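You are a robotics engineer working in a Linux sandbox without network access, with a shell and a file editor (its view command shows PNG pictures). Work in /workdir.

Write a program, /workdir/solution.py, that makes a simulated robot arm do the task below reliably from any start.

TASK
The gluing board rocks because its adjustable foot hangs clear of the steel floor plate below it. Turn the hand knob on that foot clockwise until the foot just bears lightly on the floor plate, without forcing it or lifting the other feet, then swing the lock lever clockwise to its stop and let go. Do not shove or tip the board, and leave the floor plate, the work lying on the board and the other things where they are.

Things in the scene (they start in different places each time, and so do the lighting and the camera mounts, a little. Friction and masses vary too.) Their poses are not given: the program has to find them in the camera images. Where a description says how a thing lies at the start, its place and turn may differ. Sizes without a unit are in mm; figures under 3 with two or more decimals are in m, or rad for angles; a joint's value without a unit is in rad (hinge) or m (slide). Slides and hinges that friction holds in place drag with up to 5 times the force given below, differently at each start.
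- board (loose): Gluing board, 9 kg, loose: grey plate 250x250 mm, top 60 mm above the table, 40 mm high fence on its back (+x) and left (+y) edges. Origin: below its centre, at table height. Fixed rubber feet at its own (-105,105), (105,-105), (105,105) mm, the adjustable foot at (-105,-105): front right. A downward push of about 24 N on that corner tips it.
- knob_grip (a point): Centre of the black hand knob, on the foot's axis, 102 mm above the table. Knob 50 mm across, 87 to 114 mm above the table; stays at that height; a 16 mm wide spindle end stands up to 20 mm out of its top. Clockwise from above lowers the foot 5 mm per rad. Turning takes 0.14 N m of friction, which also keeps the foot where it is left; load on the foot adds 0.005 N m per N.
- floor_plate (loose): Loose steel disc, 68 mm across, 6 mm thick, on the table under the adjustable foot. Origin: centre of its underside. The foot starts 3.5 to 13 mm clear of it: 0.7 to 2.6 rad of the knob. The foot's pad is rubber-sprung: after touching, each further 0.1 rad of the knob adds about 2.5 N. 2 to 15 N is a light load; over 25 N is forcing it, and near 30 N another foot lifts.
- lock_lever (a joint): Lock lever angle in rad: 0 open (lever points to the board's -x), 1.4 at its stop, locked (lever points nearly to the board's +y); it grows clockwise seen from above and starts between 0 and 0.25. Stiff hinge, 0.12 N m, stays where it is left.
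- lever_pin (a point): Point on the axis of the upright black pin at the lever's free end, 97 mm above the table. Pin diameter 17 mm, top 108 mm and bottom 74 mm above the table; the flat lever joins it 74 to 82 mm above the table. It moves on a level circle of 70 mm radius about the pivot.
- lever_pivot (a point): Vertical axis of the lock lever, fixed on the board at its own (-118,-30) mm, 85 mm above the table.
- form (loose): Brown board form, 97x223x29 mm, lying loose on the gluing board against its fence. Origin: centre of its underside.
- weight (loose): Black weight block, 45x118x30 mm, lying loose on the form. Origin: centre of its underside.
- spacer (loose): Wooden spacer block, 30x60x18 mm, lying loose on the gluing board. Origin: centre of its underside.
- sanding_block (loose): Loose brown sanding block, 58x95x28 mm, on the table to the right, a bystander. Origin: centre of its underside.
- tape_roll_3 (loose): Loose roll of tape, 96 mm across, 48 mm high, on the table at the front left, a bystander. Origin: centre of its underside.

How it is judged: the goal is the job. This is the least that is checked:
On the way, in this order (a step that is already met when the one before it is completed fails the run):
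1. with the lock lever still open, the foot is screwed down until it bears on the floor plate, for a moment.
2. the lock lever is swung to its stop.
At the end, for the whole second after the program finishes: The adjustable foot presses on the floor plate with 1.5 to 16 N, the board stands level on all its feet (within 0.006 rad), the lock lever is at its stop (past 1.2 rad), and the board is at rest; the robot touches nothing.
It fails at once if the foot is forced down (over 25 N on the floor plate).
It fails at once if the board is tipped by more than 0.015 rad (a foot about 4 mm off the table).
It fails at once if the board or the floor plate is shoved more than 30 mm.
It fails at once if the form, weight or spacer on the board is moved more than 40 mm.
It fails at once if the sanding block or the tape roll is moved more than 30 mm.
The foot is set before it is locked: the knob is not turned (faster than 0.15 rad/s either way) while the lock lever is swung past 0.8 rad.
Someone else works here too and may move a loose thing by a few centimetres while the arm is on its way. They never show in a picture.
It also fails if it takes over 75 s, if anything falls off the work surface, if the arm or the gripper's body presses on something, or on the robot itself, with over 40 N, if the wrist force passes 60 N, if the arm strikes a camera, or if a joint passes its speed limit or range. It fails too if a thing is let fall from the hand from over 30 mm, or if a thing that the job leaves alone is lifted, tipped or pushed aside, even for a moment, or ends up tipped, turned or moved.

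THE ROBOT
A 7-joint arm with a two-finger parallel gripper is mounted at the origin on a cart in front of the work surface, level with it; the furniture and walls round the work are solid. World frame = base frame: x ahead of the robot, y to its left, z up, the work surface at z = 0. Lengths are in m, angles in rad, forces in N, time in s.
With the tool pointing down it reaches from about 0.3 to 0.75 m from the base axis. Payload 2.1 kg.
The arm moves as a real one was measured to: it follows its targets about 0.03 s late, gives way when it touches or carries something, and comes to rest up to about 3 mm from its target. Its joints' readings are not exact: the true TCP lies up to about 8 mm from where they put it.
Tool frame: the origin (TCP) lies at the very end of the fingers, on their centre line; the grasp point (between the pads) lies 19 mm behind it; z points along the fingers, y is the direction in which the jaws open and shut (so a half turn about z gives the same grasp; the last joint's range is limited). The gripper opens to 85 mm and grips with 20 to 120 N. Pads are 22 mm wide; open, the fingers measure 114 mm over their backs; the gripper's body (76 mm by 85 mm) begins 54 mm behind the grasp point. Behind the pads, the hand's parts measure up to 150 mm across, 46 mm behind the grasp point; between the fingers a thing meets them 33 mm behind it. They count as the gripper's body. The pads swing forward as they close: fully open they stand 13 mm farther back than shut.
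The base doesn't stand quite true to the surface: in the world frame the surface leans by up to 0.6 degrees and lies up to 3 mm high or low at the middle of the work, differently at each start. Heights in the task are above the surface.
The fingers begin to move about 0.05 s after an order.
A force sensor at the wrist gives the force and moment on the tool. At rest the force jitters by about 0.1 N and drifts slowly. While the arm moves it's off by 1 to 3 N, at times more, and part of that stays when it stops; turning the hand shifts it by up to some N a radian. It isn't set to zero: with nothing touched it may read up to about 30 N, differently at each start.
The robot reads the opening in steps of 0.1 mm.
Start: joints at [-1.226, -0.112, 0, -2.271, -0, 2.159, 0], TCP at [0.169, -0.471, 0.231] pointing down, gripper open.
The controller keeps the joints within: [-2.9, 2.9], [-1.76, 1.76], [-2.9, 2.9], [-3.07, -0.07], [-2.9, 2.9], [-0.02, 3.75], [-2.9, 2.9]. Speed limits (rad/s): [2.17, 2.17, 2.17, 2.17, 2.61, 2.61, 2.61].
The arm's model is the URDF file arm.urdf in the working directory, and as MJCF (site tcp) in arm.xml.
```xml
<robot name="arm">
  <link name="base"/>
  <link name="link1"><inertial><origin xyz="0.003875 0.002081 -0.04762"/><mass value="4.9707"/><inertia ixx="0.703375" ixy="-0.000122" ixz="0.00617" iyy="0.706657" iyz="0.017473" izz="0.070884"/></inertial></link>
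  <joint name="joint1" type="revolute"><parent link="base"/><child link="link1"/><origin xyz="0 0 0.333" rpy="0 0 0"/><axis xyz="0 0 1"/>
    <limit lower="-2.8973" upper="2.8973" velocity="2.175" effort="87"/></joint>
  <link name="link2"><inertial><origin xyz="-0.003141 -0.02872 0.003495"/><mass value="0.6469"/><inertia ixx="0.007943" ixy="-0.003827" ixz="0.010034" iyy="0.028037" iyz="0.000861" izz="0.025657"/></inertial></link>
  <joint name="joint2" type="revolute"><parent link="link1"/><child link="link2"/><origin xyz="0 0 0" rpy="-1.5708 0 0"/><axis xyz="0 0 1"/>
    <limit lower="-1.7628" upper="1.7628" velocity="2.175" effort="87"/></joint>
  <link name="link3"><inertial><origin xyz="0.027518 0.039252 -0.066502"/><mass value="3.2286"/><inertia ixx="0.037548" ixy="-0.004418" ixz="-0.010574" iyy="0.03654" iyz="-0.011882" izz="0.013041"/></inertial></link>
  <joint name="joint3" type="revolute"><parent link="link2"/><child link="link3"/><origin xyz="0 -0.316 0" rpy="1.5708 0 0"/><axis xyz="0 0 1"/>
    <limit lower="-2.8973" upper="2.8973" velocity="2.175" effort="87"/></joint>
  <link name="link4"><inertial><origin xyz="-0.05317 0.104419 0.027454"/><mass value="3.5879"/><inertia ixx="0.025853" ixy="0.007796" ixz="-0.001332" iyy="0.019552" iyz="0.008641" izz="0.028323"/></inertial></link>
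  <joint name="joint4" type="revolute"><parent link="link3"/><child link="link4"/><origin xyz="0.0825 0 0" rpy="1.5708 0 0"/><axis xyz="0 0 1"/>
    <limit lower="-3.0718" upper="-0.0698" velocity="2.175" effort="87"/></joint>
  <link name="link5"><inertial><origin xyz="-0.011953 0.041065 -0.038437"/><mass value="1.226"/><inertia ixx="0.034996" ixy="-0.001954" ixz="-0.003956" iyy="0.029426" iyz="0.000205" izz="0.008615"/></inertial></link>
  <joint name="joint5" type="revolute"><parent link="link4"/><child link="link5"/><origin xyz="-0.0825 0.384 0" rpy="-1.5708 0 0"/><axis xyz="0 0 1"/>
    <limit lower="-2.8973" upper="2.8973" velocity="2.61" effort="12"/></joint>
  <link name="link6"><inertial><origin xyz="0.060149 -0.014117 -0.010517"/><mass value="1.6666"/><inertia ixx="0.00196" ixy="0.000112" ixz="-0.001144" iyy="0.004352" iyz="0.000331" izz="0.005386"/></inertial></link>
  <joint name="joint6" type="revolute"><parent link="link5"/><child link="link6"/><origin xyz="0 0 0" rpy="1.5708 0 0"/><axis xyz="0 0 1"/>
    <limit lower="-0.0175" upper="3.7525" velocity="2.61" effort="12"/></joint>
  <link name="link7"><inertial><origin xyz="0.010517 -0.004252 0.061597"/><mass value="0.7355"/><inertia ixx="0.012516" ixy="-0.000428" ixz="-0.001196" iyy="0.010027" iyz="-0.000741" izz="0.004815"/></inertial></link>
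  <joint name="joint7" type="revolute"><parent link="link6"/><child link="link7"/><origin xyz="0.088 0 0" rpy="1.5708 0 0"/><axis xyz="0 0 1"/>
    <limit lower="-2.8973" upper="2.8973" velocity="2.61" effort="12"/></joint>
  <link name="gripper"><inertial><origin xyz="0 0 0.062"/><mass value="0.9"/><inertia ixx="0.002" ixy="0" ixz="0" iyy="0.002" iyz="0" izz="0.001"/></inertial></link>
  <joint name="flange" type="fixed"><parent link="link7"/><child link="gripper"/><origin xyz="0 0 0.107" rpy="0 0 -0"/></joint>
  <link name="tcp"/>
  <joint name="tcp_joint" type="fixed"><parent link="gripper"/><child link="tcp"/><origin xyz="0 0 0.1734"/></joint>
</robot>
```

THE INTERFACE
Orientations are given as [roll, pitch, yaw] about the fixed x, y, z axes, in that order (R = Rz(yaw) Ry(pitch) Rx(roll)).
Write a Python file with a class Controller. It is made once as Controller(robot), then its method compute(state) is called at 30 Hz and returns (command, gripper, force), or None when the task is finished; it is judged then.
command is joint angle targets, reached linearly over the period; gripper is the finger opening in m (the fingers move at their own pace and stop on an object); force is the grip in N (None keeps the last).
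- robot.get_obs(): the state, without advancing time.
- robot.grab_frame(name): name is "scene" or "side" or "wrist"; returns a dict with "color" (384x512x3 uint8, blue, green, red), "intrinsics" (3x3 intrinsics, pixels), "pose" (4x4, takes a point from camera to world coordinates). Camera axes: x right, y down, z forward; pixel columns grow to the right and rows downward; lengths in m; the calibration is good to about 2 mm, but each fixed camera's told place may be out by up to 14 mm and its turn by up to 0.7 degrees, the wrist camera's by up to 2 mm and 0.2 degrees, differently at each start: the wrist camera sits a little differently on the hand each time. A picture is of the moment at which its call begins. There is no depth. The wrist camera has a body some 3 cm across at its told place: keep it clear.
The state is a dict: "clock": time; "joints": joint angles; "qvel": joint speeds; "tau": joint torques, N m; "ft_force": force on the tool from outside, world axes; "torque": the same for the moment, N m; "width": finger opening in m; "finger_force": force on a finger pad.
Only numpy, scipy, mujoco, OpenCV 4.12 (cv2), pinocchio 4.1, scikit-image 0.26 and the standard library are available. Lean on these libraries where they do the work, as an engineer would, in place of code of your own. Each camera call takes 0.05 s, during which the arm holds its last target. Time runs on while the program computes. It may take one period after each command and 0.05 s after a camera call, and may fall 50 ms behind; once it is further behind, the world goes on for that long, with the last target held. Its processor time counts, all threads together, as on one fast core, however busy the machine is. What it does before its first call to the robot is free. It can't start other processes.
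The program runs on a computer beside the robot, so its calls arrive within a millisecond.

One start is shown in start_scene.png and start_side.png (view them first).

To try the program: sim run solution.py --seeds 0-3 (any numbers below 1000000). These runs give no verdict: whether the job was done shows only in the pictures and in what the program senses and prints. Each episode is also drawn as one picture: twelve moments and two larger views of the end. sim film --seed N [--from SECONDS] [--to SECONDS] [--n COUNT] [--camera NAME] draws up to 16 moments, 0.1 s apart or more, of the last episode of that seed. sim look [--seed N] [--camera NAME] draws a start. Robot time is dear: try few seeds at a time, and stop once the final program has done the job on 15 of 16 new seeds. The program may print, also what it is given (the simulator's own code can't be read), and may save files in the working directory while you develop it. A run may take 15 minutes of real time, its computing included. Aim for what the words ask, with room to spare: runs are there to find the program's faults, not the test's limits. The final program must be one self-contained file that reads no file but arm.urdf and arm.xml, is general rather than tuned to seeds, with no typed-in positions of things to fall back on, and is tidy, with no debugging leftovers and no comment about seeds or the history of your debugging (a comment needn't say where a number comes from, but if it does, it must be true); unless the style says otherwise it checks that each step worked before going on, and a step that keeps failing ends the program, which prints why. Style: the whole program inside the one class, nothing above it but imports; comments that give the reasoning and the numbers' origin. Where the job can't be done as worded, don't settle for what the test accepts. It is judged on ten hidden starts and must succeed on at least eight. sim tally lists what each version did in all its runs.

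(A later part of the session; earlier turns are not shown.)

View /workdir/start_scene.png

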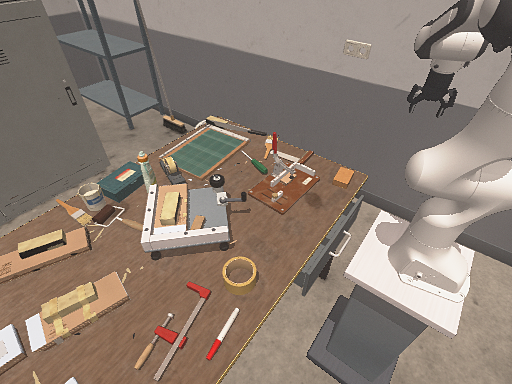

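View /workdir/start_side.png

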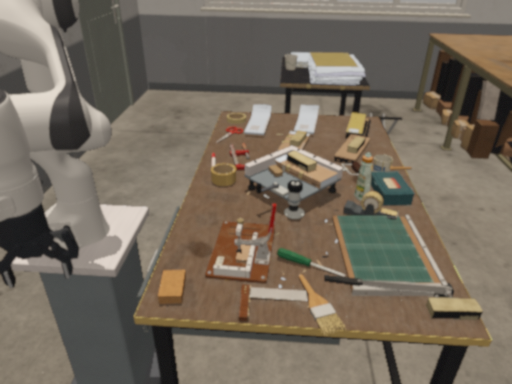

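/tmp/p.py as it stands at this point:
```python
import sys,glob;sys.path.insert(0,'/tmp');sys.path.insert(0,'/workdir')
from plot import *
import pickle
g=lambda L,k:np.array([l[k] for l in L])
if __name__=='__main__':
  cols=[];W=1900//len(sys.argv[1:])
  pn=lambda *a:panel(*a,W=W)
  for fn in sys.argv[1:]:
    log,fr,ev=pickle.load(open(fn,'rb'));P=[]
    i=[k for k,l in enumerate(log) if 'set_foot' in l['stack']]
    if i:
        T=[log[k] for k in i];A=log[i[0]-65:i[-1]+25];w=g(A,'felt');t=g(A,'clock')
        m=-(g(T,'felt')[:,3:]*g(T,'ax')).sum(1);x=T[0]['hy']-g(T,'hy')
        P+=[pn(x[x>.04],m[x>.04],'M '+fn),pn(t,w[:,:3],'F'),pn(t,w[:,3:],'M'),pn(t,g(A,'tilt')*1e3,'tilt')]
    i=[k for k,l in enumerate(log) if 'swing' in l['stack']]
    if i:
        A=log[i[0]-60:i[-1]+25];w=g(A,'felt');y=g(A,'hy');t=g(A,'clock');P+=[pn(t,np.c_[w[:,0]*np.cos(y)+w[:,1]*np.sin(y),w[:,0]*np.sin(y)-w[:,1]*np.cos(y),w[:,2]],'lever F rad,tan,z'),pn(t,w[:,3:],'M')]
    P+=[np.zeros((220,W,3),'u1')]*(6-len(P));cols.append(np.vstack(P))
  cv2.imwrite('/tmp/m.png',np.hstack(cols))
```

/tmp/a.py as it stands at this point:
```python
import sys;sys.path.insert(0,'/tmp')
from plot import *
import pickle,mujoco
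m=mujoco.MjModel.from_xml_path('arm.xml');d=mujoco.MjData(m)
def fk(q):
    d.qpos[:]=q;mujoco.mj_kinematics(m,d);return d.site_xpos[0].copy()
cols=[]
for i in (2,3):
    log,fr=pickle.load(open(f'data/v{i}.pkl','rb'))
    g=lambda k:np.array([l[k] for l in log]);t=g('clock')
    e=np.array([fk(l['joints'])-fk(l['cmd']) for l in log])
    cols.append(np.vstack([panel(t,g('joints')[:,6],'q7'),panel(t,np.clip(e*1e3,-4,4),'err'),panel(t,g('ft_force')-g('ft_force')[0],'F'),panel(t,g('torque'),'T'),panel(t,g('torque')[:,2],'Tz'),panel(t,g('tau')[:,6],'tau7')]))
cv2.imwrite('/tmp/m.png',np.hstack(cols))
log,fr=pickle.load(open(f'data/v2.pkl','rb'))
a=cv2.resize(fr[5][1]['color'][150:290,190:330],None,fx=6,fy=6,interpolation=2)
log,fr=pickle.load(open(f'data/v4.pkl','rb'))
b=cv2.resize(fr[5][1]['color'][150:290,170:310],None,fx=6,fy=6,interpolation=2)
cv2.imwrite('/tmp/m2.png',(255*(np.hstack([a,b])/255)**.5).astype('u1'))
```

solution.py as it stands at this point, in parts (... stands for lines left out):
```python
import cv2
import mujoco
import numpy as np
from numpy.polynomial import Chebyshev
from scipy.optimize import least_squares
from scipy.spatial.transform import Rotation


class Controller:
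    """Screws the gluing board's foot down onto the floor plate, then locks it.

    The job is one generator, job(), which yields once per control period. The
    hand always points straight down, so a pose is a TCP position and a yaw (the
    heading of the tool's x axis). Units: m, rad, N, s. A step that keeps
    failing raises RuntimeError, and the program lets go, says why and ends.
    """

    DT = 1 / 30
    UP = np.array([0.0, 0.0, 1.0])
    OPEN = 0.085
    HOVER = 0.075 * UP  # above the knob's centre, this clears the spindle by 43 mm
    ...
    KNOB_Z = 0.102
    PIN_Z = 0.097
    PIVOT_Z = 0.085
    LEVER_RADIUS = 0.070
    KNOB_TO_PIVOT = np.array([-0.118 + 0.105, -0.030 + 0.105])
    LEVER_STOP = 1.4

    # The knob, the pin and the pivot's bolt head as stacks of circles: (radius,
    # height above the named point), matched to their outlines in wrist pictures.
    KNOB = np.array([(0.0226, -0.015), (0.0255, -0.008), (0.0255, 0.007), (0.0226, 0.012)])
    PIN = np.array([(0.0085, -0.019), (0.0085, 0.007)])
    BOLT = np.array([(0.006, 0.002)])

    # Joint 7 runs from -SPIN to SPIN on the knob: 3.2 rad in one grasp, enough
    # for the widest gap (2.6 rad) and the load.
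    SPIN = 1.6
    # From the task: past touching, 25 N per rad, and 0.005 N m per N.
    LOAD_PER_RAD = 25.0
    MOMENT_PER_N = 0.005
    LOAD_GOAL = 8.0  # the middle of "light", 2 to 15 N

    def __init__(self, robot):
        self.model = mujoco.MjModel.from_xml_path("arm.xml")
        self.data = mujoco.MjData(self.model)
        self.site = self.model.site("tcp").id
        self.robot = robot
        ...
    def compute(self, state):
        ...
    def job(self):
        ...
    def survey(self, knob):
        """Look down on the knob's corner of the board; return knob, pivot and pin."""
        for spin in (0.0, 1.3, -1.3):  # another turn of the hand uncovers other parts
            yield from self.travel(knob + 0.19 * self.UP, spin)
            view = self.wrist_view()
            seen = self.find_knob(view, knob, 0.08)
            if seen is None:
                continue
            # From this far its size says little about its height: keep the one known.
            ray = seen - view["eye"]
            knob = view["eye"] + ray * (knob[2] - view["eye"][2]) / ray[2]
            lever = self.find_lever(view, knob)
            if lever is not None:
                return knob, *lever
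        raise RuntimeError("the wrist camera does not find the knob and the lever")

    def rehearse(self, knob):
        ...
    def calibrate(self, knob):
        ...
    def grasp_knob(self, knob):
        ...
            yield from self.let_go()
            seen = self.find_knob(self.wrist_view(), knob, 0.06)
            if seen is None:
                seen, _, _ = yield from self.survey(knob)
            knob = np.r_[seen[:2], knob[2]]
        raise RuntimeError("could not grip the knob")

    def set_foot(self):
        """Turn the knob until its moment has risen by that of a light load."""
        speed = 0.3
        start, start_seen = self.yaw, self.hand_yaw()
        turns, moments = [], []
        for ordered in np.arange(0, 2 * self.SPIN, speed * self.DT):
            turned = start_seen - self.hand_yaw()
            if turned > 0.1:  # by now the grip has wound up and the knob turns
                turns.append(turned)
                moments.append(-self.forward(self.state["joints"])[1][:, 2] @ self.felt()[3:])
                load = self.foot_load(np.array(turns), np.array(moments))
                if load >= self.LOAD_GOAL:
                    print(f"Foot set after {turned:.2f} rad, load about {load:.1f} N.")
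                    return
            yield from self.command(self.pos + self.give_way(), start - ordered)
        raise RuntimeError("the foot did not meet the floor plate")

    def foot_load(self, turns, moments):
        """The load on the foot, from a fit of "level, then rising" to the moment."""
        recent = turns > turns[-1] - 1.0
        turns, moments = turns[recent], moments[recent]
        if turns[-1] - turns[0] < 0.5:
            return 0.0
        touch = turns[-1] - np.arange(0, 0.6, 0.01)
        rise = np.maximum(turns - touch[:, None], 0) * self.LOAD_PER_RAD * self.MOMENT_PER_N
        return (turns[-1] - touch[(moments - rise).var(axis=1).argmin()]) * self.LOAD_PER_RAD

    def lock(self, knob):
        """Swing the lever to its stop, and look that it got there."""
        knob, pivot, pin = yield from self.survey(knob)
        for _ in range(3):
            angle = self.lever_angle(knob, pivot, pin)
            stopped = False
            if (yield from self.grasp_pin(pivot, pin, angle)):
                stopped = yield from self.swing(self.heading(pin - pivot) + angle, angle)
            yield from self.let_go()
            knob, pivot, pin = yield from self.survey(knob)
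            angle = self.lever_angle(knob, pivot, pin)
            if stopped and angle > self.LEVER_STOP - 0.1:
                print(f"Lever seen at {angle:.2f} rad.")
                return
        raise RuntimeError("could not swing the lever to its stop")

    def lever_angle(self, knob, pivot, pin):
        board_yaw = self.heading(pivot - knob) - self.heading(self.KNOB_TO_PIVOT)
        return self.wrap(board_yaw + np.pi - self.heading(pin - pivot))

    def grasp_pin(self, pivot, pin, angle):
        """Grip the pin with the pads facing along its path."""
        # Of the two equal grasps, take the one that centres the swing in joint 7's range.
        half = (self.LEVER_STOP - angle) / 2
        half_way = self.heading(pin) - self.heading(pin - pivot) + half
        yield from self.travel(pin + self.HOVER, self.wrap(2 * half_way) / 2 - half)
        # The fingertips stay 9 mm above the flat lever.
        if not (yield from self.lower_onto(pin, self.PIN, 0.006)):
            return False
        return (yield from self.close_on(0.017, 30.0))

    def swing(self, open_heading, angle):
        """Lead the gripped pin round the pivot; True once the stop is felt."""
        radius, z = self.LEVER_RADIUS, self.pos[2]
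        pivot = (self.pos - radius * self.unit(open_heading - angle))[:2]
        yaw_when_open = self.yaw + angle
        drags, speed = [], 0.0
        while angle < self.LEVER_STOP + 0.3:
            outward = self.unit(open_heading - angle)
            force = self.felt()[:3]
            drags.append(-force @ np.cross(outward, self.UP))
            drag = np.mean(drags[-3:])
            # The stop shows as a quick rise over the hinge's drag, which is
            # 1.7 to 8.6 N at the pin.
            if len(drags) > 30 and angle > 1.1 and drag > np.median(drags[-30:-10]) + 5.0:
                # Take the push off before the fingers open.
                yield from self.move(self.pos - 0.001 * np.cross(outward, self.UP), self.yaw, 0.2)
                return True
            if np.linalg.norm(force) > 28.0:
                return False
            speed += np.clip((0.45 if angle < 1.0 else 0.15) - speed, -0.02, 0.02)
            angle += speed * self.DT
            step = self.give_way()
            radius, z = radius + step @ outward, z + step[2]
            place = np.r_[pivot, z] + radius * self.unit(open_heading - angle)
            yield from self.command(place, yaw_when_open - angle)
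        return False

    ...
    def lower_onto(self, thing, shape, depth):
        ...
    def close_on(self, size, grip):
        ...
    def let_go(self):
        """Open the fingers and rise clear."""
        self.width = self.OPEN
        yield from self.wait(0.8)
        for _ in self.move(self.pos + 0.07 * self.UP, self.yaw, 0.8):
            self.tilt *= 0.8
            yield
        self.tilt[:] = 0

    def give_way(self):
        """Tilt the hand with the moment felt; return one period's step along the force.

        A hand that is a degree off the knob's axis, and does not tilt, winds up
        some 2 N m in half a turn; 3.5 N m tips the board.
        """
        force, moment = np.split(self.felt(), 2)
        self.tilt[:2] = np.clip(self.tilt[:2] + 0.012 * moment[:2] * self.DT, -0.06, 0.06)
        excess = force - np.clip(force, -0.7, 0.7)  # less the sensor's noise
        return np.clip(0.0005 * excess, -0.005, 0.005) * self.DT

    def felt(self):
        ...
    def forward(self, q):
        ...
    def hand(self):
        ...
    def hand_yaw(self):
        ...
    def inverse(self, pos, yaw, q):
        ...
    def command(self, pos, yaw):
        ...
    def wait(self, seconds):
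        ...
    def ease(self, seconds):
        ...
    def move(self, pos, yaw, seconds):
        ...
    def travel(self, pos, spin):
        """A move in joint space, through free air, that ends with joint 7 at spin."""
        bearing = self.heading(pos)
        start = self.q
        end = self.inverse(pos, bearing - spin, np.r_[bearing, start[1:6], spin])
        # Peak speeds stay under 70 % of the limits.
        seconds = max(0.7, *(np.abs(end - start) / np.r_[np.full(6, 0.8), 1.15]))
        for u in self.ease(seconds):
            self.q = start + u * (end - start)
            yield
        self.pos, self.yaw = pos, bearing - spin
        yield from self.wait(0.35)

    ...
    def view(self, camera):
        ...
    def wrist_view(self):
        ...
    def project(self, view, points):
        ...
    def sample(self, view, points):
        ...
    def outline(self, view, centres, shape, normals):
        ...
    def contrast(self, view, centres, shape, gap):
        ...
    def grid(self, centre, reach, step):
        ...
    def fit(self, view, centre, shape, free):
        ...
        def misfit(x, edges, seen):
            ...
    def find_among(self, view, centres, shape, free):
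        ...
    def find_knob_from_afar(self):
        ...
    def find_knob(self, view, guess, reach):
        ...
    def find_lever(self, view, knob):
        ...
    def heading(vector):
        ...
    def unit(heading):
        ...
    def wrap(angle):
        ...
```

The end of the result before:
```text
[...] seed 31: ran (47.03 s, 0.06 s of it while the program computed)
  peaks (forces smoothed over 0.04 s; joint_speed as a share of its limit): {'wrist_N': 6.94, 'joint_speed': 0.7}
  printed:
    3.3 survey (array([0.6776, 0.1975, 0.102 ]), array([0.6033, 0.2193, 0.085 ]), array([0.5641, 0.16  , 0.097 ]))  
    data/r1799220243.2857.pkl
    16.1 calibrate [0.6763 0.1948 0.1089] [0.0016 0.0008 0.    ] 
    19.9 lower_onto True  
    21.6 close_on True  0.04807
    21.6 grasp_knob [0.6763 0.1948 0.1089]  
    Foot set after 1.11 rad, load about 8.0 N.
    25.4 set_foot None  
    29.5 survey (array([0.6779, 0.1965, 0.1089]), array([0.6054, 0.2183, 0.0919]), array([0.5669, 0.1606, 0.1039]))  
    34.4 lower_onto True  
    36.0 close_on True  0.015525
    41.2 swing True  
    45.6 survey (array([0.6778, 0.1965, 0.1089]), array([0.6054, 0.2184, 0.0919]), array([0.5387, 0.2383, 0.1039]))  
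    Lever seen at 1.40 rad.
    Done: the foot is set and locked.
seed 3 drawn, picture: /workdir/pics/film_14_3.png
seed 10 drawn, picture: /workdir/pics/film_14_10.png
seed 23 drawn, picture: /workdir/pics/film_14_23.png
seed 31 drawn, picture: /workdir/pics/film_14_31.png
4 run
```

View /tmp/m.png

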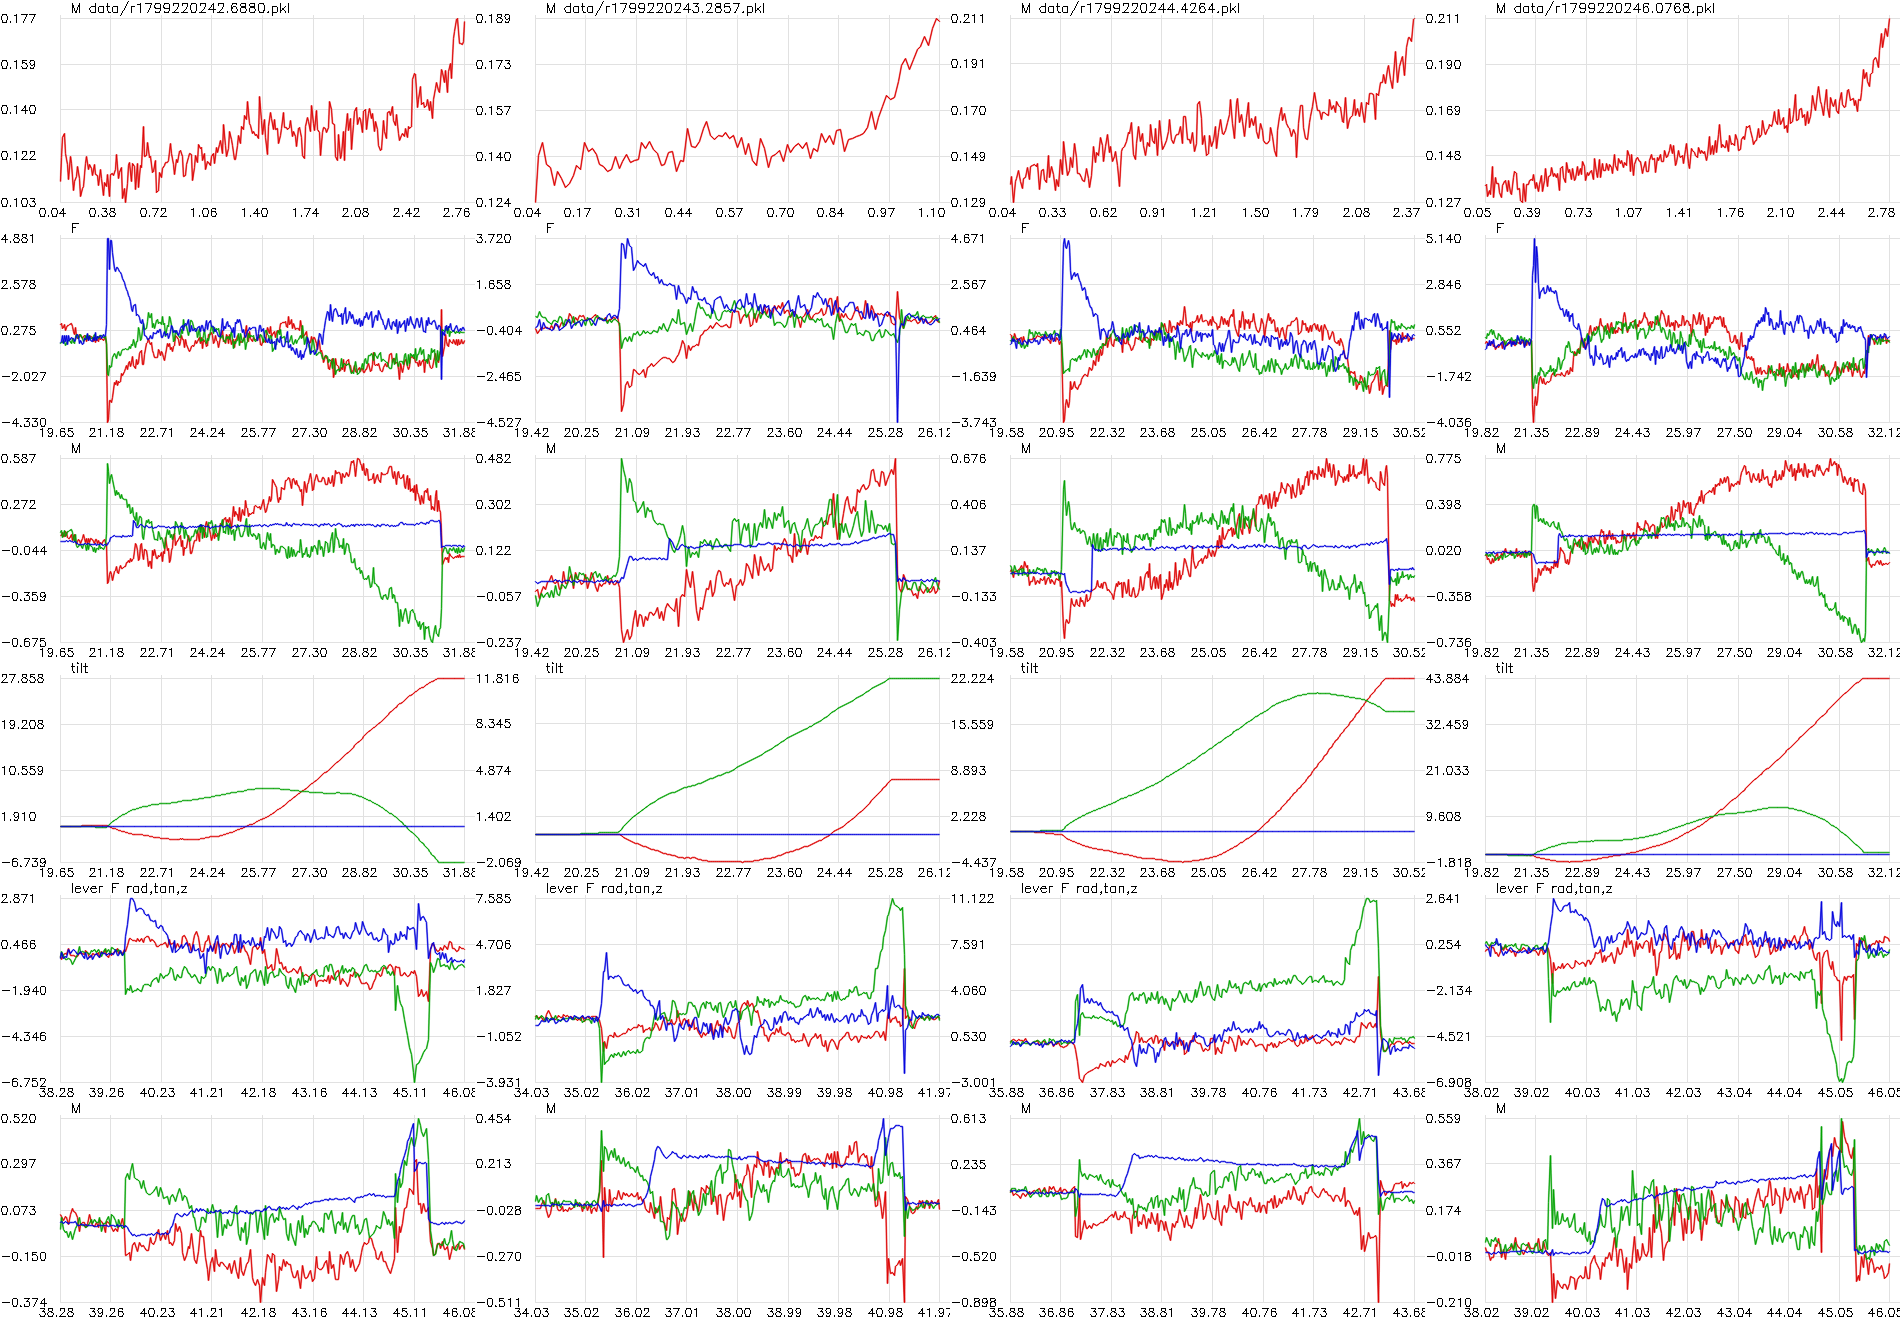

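```bash
cd /workdir; python3 - <<'E'
s=open('solution.py').read()
def sub(a,b,new):
    global s
    i=s.index(a);j=s.index(b,i);s=s[:i]+new+s[j:]
def rep(a,b):
    global s
    assert a in s,a
    s=s.replace(a,b)
sub("    def set_foot","    def lock(",'''    def set_foot(self):
        """Screw the foot down; if the load did not come on as a foot's does, try again."""
        start = self.yaw
        for _ in range(3):
            load, plausible = yield from self.turn_until_loaded(start - 2 * self.SPIN)
            if plausible:
                print(f"Foot set after {start - self.yaw:.2f} rad, load about {load:.1f} N.")
                return
            back = min(start, self.yaw + 1.0)
            for yaw in np.linspace(self.yaw, back, 60):
                yield from self.command(self.pos + self.give_way(), yaw)
        raise RuntimeError("the knob's moment does not show the foot touching")

    def turn_until_loaded(self, last_yaw):
        """Turn clockwise until the moment has risen by that of a light load."""
        speed = 0.3  # the arm's lag then adds less than 1 N
        start = self.hand_yaw()
        turns, moments = [], []
        for yaw in np.arange(self.yaw, last_yaw, -speed * self.DT):
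            yield from self.command(self.pos + self.give_way(), yaw)
            turned = start - self.hand_yaw()
            if turned < 0.1:  # the grip is still winding up
                continue
            turns.append(turned)
            moments.append(-self.forward(self.state["joints"])[1][:, 2] @ self.felt()[3:])
            if turned > 0.45:  # enough free turning to know the friction
                load, plausible = self.foot_load(np.array(turns[-100:]), np.array(moments[-100:]))
                if load >= self.LOAD_GOAL:
                    return load, plausible
        raise RuntimeError("the foot did not meet the floor plate")

    def foot_load(self, turns, moments):
        """The foot's load, and whether the moment looks like that of a sprung pad.

        The moment is fitted as friction, plus a slow drift, plus a ramp from the
        angle of touching. Each such angle is tried, with drift and ramp weakly
        held to what is expected, so that noise is not taken for a touch.
        """
        noise = 0.008  # N m; generous, as neighbouring readings err alike
        ramp = self.LOAD_PER_RAD * self.MOMENT_PER_N
        expected = np.array([moments.mean(), 0.0, ramp])
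        weight = (noise / np.array([1.0, 0.03, 0.03])) ** 2
        turns = turns - turns[-1]
        past = np.arange(0, -turns[0] - 0.3, 0.01)
        terms = np.stack(np.broadcast_arrays(1.0, turns, np.maximum(turns + past[:, None], 0)), -1)
        normal = terms.transpose(0, 2, 1) @ terms + np.diag(weight)
        fits = np.linalg.solve(normal, (moments @ terms + weight * expected)[..., None])
        misfit = (((terms @ fits)[..., 0] - moments) ** 2).sum(axis=1)
        best = (misfit + (fits[..., 0] - expected) ** 2 @ weight).argmin()
        slope = fits[best, 2, 0]
        plausible = 0.6 * ramp < slope < 2 * ramp and np.sqrt(misfit[best] / len(turns)) < 0.015
        return slope * past[best] / self.MOMENT_PER_N, plausible

''')
rep("-0.06, 0.06)","-0.08, 0.08)");rep("0.012 * moment","0.016 * moment")
rep("SPIN = 1.6","SPIN = 1.7");rep("knob: 3.2 rad","knob: 3.4 rad")
open('solution.py','w').write(s)
E
cat > /tmp/r.py <<'E'
import sys;sys.path.insert(0,'/tmp')
from p import *
from solution import Controller
c=Controller(None);P=[]
for fn in sys.argv[1:]:
    log,fr,ev=pickle.load(open(fn,'rb'))
    T=[l for l in log if 'set_foot' in l['stack']]
    if not T:continue
    m=-(g(T,'felt')[:,3:]*g(T,'ax')).sum(1);x=T[0]['hy']-g(T,'hy');m=m[x>.1];x=x[x>.1]
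    o=[c.foot_load(x[:i][-100:],m[:i][-100:]) if x[i-1]>.45 else (0,0) for i in range(1,len(x)+1)];L=np.array([a[0] for a in o])
    # unconstrained hinge fit
    X,M=x[-100:],m[-100:];best=min((np.linalg.lstsq(np.c_[X*0+1,X,np.maximum(X-X[-1]+d,0)],M,rcond=None)[:2]+(d,) for d in np.arange(.08,.55,.01)),key=lambda r:r[1][0])
    print(fn,'end %.2f load %.1f %s | max before %.1f | free: past %.2f drift %.3f slope %.3f -> %.1f N rms %.4f fric %.2f'%(x[-1],L[-1],o[-1][1],L[x<x[-1]-.35].max(),best[2],best[0][1],best[0][2],best[0][2]*best[2]*200,(best[1][0]/len(X))**.5,m[:20].mean()),'| maxM %.2f tilt %.0f'%(np.linalg.norm(g(T,'felt')[:,3:5],axis=1).max(),np.abs(g(T,'tilt')).max()*1e3))
    P.append(panel(x,np.c_[(m-m[:20].mean())*200,L],fn,W=480))
P+=[P[0]*0]*(-len(P)%4);cv2.imwrite('/tmp/m.png',np.vstack([np.hstack(P[i:i+4]) for i in range(0,len(P),4)]))
E
python3 /tmp/r.py data/r*; mv data/r* data/old;  cat solution.py devlog.py > dev.py; sim run dev.py --seeds 11,15,25,28,32,37 | grep -v -E "lower_onto True|close_on True|grasp_knob|set_foot|drawn"; python3 /tmp/r.py data/r*
```

View /tmp/m.png

```text
data/r1799220242.6880.pkl end 2.76 load 6.0 True | max before 2.9 | free: past 0.23 drift 0.016 slope 0.130 -> 6.0 N rms 0.0063 fric 0.11 | maxM 0.75 tilt 28
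data/r1799220243.2857.pkl end 1.10 load 7.3 True | max before 2.1 | free: past 0.20 drift 0.012 slope 0.201 -> 8.0 N rms 0.0037 fric 0.14 | maxM 0.51 tilt 12
data/r1799220244.4264.pkl end 2.37 load 6.0 True | max before 2.9 | free: past 0.27 drift 0.016 slope 0.107 -> 5.8 N rms 0.0053 fric 0.14 | maxM 0.70 tilt 22
data/r1799220246.0768.pkl end 2.78 load 5.5 True | max before 1.7 | free: past 0.20 drift 0.023 slope 0.138 -> 5.5 N rms 0.0036 fric 0.13 | maxM 0.91 tilt 44
seed 11: ran (43.53 s)
  peaks (forces smoothed over 0.04 s; joint_speed as a share of its limit): {'wrist_N': 8.63, 'joint_speed': 0.69}
  printed:
    3.5 survey (array([0.6088, 0.2881, 0.102 ]), array([0.5385, 0.3168, 0.085 ]), array([0.4985, 0.259 , 0.097 ]))  
    data/r1799220429.1462.pkl
    16.6 calibrate [0.6067 0.286  0.1008] [-0.0017 -0.0001  0.    ] 
    Foot set after 1.05 rad, load about 8.1 N.
    28.3 survey (array([0.6075, 0.2874, 0.1008]), array([0.5369, 0.3161, 0.0838]), array([0.4968, 0.2583, 0.0958]))  
    39.3 swing True  
    42.2 survey (array([0.6075, 0.2875, 0.1008]), array([0.5369, 0.316 , 0.0838]), array([0.4716, 0.3422, 0.0958]))  
    Lever seen at 1.40 rad.
    Done: the foot is set and locked.
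seed 15: ran (47.85 s, 0.05 s of it while the program computed)
  peaks (forces smoothed over 0.04 s; joint_speed as a share of its limit): {'wrist_N': 7.74, 'joint_speed': 0.69}
  printed:
    3.7 survey (array([0.4146, 0.2471, 0.102 ]), array([0.4451, 0.3191, 0.085 ]), array([0.3951, 0.3699, 0.097 ]))  
    data/r1799220430.4823.pkl
    16.8 calibrate [0.4118 0.2477 0.1047] [ 0.0007 -0.0028  0.    ] 
    Foot set after 2.26 rad, load about 8.0 N.
    32.5 survey (array([0.4133, 0.2494, 0.1047]), array([0.4434, 0.3206, 0.0877]), array([0.3938, 0.3712, 0.0997]))  
    43.9 swing True  
    46.5 survey (array([0.4133, 0.2493, 0.1047]), array([0.4436, 0.3208, 0.0877]), array([0.4716, 0.3877, 0.0997]))  
    Lever seen at 1.39 rad.
    Done: the foot is set and locked.
seed 25: ran (49.24 s, 0.06 s of it while the program computed)
  peaks (forces smoothed over 0.04 s; joint_speed as a share of its limit): {'wrist_N': 7.55, 'joint_speed': 0.7}
  printed:
    3.2 survey (array([0.6973, 0.1628, 0.102 ]), array([0.6224, 0.1458, 0.085 ]), array([0.6234, 0.0749, 0.097 ]))  
    data/r1799220427.2758.pkl
    16.4 calibrate [0.694  0.1639 0.1043] [-0.0005 -0.0023  0.    ] 
    Foot set after 2.14 rad, load about 8.1 N.
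    31.6 survey (array([0.6952, 0.1647, 0.1043]), array([0.621 , 0.1478, 0.0873]), array([0.622 , 0.0776, 0.0993]))  
    43.2 swing True  
    47.8 survey (array([0.695 , 0.1653, 0.1043]), array([0.6208, 0.1485, 0.0873]), array([0.552 , 0.1331, 0.0993]))  
    Lever seen at 1.40 rad.
    Done: the foot is set and locked.
seed 28: ran (49.66 s, 0.06 s of it while the program computed)
  peaks (forces smoothed over 0.04 s; joint_speed as a share of its limit): {'wrist_N': 9.74, 'joint_speed': 0.7}
  printed:
    3.5 survey (array([0.4584, 0.1831, 0.102 ]), array([0.4598, 0.2607, 0.085 ]), array([0.3906, 0.2794, 0.097 ]))  
    data/r1799220427.3450.pkl
    16.6 calibrate [0.4574 0.1831 0.1066] [ 0.0015 -0.0017  0.    ] 
    Foot set after 2.58 rad, load about 8.0 N.
    33.4 survey (array([0.4582, 0.1847, 0.1066]), array([0.4595, 0.2615, 0.0896]), array([0.3912, 0.2798, 0.1016]))  
    44.3 swing True  
    48.2 survey (array([0.4582, 0.1847, 0.1066]), array([0.4596, 0.2615, 0.0896]), array([0.4602, 0.3328, 0.1016]))  
    Lever seen at 1.39 rad.
    Done: the foot is set and locked.
seed 32: ran (45.93 s)
  peaks (forces smoothed over 0.04 s; joint_speed as a share of its limit): {'wrist_N': 6.72, 'joint_speed': 0.69}
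  printed:
    3.8 survey (array([0.4495, 0.3628, 0.102 ]), array([0.4681, 0.439 , 0.085 ]), array([0.4102, 0.4814, 0.097 ]))  
    data/r1799220516.2554.pkl
    16.9 calibrate [0.4475 0.3616 0.1068] [ 0.0005 -0.0013  0.    ] 
    Foot set after 1.68 rad, load about 8.0 N.
    30.7 survey (array([0.4481, 0.3633, 0.1068]), array([0.4665, 0.4384, 0.0898]), array([0.4092, 0.48  , 0.1018]))  
    42.0 swing True  
    44.6 survey (array([0.4482, 0.3634, 0.1068]), array([0.4666, 0.4385, 0.0898]), array([0.4833, 0.5088, 0.1018]))  
    Lever seen at 1.39 rad.
    Done: the foot is set and locked.
seed 37: ran (46.83 s)
  peaks (forces smoothed over 0.04 s; joint_speed as a share of its limit): {'wrist_N': 6.36, 'joint_speed': 0.69}
  printed:
    3.5 survey (array([0.4191, 0.1935, 0.102 ]), array([0.4282, 0.2693, 0.085 ]), array([0.3644, 0.2993, 0.097 ]))  
    data/r1799220522.3386.pkl
    16.6 calibrate [0.418  0.1935 0.1018] [ 0.0003 -0.0012  0.    ] 
    Foot set after 1.93 rad, load about 8.2 N.
    31.2 survey (array([0.4189, 0.1947, 0.1018]), array([0.428 , 0.2706, 0.0848]), array([0.3642, 0.3005, 0.0968]))  
    42.9 swing True  
    45.5 survey (array([0.419 , 0.1946, 0.1018]), array([0.428 , 0.2707, 0.0848]), array([0.4364, 0.3415, 0.0968]))  
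    Lever seen at 1.40 rad.
    Done: the foot is set and locked.
6 run
data/r1799220427.2758.pkl end 2.12 load 7.8 True | max before 2.7 | free: past 0.22 drift 0.008 slope 0.193 -> 8.5 N rms 0.0036 fric 0.13 | maxM 0.34 tilt 13
data/r1799220427.3450.pkl end 2.56 load 7.8 True | max before 7.7 | free: past 0.23 drift 0.006 slope 0.183 -> 8.4 N rms 0.0042 fric 0.13 | maxM 0.54 tilt 38
data/r1799220429.1462.pkl end 1.03 load 7.8 True | max before 1.0 | free: past 0.25 drift 0.018 slope 0.160 -> 8.0 N rms 0.0035 fric 0.13 | maxM 0.31 tilt 6
data/r1799220430.4823.pkl end 2.24 load 7.8 True | max before 2.8 | free: past 0.29 drift 0.019 slope 0.137 -> 7.9 N rms 0.0051 fric 0.14 | maxM 0.80 tilt 32
data/r1799220516.2554.pkl end 1.66 load 7.7 True | max before 3.1 | free: past 0.25 drift 0.001 slope 0.158 -> 7.9 N rms 0.0043 fric 0.13 | maxM 0.48 tilt 17
data/r1799220522.3386.pkl end 1.91 load 8.0 True | max before 2.7 | free: past 0.29 drift 0.006 slope 0.138 -> 8.0 N rms 0.0054 fric 0.13 | maxM 0.29 tilt 8
```

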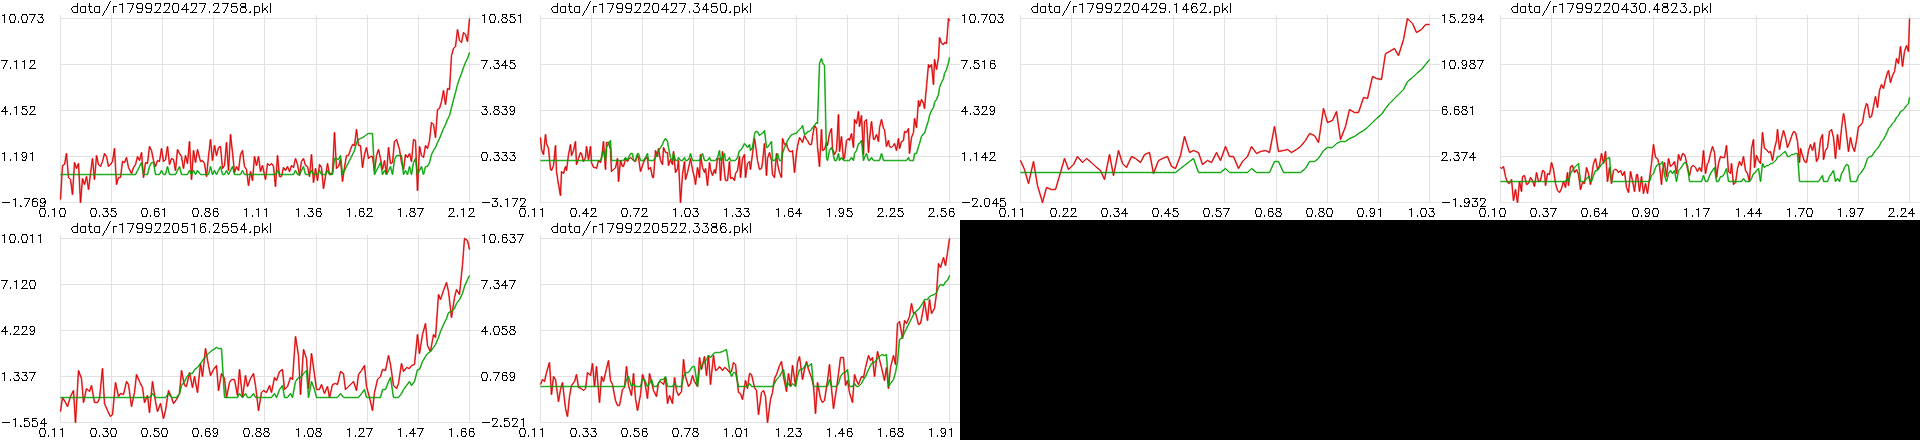

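```bash
cd /workdir; python3 - <<'E'
s=open('solution.py').read()
def sub(a,b,new):
    global s
    i=s.index(a);j=s.index(b,i);s=s[:i]+new+s[j:]
def rep(a,b):
    global s
    assert a in s,a
    s=s.replace(a,b)
rep("        past = np.arange(0, -turns[0] - 0.3, 0.01)\n","""        # The goal is met within 0.45 rad of touching; a longer ramp could only be drift.
        past = np.arange(0, min(0.45, -turns[0] - 0.3), 0.01)
""")
rep("LOAD_GOAL = 8.0","LOAD_GOAL = 8.5")
rep("[1.0, 0.03, 0.03]","[1.0, 0.02, 0.03]")
rep("""        for spin in (0.0, 1.3, -1.3):  # another turn of the hand uncovers other parts
            yield from self.travel(knob + 0.19 * self.UP, spin)
""","""        for spin in (0.0, 1.3, -1.3):  # another turn of the hand uncovers other parts
            # This high up, the arm is nearly stretched beyond 0.7 m.
            above = knob[:2] * min(1.0, 0.7 / np.linalg.norm(knob[:2]))
            yield from self.travel(np.r_[above, knob[2] + 0.19], spin)
""")
sub("            stopped = False","                print(f\"Lever",'''            if (yield from self.grasp_pin(pivot, pin, angle)):
                yield from self.swing(self.heading(pin - pivot) + angle, angle)
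            yield from self.let_go()
            knob, pivot, pin = yield from self.survey(knob)
            angle = self.lever_angle(knob, pivot, pin)
            if angle > self.LEVER_STOP - 0.05:  # pictures give it to about 0.02 rad
''')
rep("round the pivot; True once the stop is felt.","round the pivot until the stop is felt.")
sub("        while angle < self.LEVER_STOP + 0.3","            speed += ",'''        while angle < self.LEVER_STOP + 0.2:
            outward = self.unit(open_heading - angle)
            onward = np.cross(outward, self.UP)
            force = self.felt()[:3]
            drags.append(-force @ onward)
            # The stop shows as a quick rise over the hinge's drag, which is
            # 1.7 to 8.6 N at the pin. 20 N means that something is in the way.
            rise = np.mean(drags[-3:]) - np.median(drags[-30:-10]) if len(drags) > 15 else 0.0
            if (angle > 1.1 and rise > 5.0) or np.linalg.norm(force) > 20.0:
                # Ease the push before the fingers open.
                yield from self.move(self.pos - 0.001 * onward, self.yaw, 0.2)
                return
''')
rep("yaw_when_open - angle)\n        return False\n","yaw_when_open - angle)\n")
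rep("        for _ in self.move(self.pos + 0.07 * self.UP, self.yaw, 0.8):","        rise = np.clip(self.KNOB_Z + 0.12 - self.pos[2], 0.0, 0.07)\n        for _ in self.move(self.pos + rise * self.UP, self.yaw, 0.8):")
rep("stay under 70 %","stay at about 70 %")
sub("    hand always points","    \"\"\"\n\n    DT","""    hand points down, apart from a small tilt when it gives way, so a pose is a
    TCP position and a yaw (the heading of the tool's x axis); "spin" is joint 7's
    angle. Units: m, rad, N, s. A step that keeps failing raises RuntimeError,
    and the program says why, lets go and ends.
""")
open('solution.py','w').write(s)
E
python3 /tmp/r.py data/r* data/old/r17992202* | cut -c1-90
cat > devfault.py <<'E'
_gk=Controller.grasp_knob;_gp=Controller.grasp_pin;_f=Controller.felt;_t=Controller.turn_until_loaded
def gk(s,knob): return (yield from _gk(s,knob+[.025,-.025,0]))
def gp(s,pivot,pin,a):
    o=0 if hasattr(s,'once') else np.array([-.02,.02,0]);s.once=1
    return (yield from _gp(s,pivot+o,pin+o,a))
def tu(s,y):
    if not hasattr(s,'t0'):s.t0=s.state['clock']
    r=yield from _t(s,y);print(s.state['clock'],'turn',r);return r
def f(s):
    w=_f(s)
    if hasattr(s,'t0') and 2.5<s.state['clock']-s.t0<3: w[5]+=.12
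    return w
Controller.grasp_knob=gk;Controller.grasp_pin=gp;Controller.felt=f;Controller.turn_until_loaded=tu
E
mv data/r* data/old; cat solution.py devlog.py devfault.py > fault.py; sim run fault.py --seeds 32
```

```text
data/r1799220427.2758.pkl end 2.12 load 7.9 True | max before 2.6 | free: past 0.22 drift 
data/r1799220427.3450.pkl end 2.56 load 7.8 True | max before 2.9 | free: past 0.23 drift 
data/r1799220429.1462.pkl end 1.03 load 7.9 True | max before 1.2 | free: past 0.25 drift 
data/r1799220430.4823.pkl end 2.24 load 7.9 True | max before 2.8 | free: past 0.29 drift 
data/r1799220516.2554.pkl end 1.66 load 7.7 True | max before 3.1 | free: past 0.25 drift 
data/r1799220522.3386.pkl end 1.91 load 8.0 True | max before 2.7 | free: past 0.29 drift 
data/old/r1799220242.6880.pkl end 2.76 load 6.1 True | max before 2.9 | free: past 0.23 dr
data/old/r1799220243.2857.pkl end 1.10 load 7.3 True | max before 2.4 | free: past 0.20 dr
data/old/r1799220244.4264.pkl end 2.37 load 6.1 True | max before 3.0 | free: past 0.27 dr
data/old/r1799220246.0768.pkl end 2.78 load 5.5 True | max before 1.8 | free: past 0.20 dr
seed 32: ran (60.15 s, 0.05 s of it while the program computed)
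  peaks (forces smoothed over 0.04 s; joint_speed as a share of its limit): {'wrist_N': 6.28, 'joint_speed': 0.69}
  printed:
    3.8 survey (array([0.4495, 0.3628, 0.102 ]), array([0.4681, 0.439 , 0.085 ]), array([0.4102, 0.4814, 0.097 ]))  
    data/r1799220854.9331.pkl
    16.9 calibrate [0.4475 0.3616 0.1068] [ 0.0005 -0.0013  0.    ] 
    18.8 lower_onto False  
    24.3 lower_onto True  
    25.9 close_on True  0.04807
    25.9 grasp_knob [0.448  0.362  0.1068]  
    28.55 turn (np.float64(9.239570814128507), np.False_)
    36.2833 turn (np.float64(8.605683296301413), np.True_)
    Foot set after 1.71 rad, load about 8.6 N.
    36.3 set_foot None  
    38.9 survey (array([0.448 , 0.3632, 0.1068]), array([0.4665, 0.4382, 0.0898]), array([0.4092, 0.4798, 0.1018]))  
    41.5 lower_onto False  
    44.9 survey (array([0.448 , 0.3632, 0.1068]), array([0.4663, 0.4382, 0.0898]), array([0.4092, 0.4797, 0.1018]))  
    49.5 lower_onto True  
    51.1 close_on True  0.015525
    56.1 swing None  
    58.8 survey (array([0.4482, 0.3633, 0.1068]), array([0.4666, 0.4384, 0.0898]), array([0.4832, 0.5087, 0.1018]))  
    Lever seen at 1.39 rad.
    Done: the foot is set and locked.
seed 32 drawn, picture: /workdir/pics/film_21_32.png
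1 run
```

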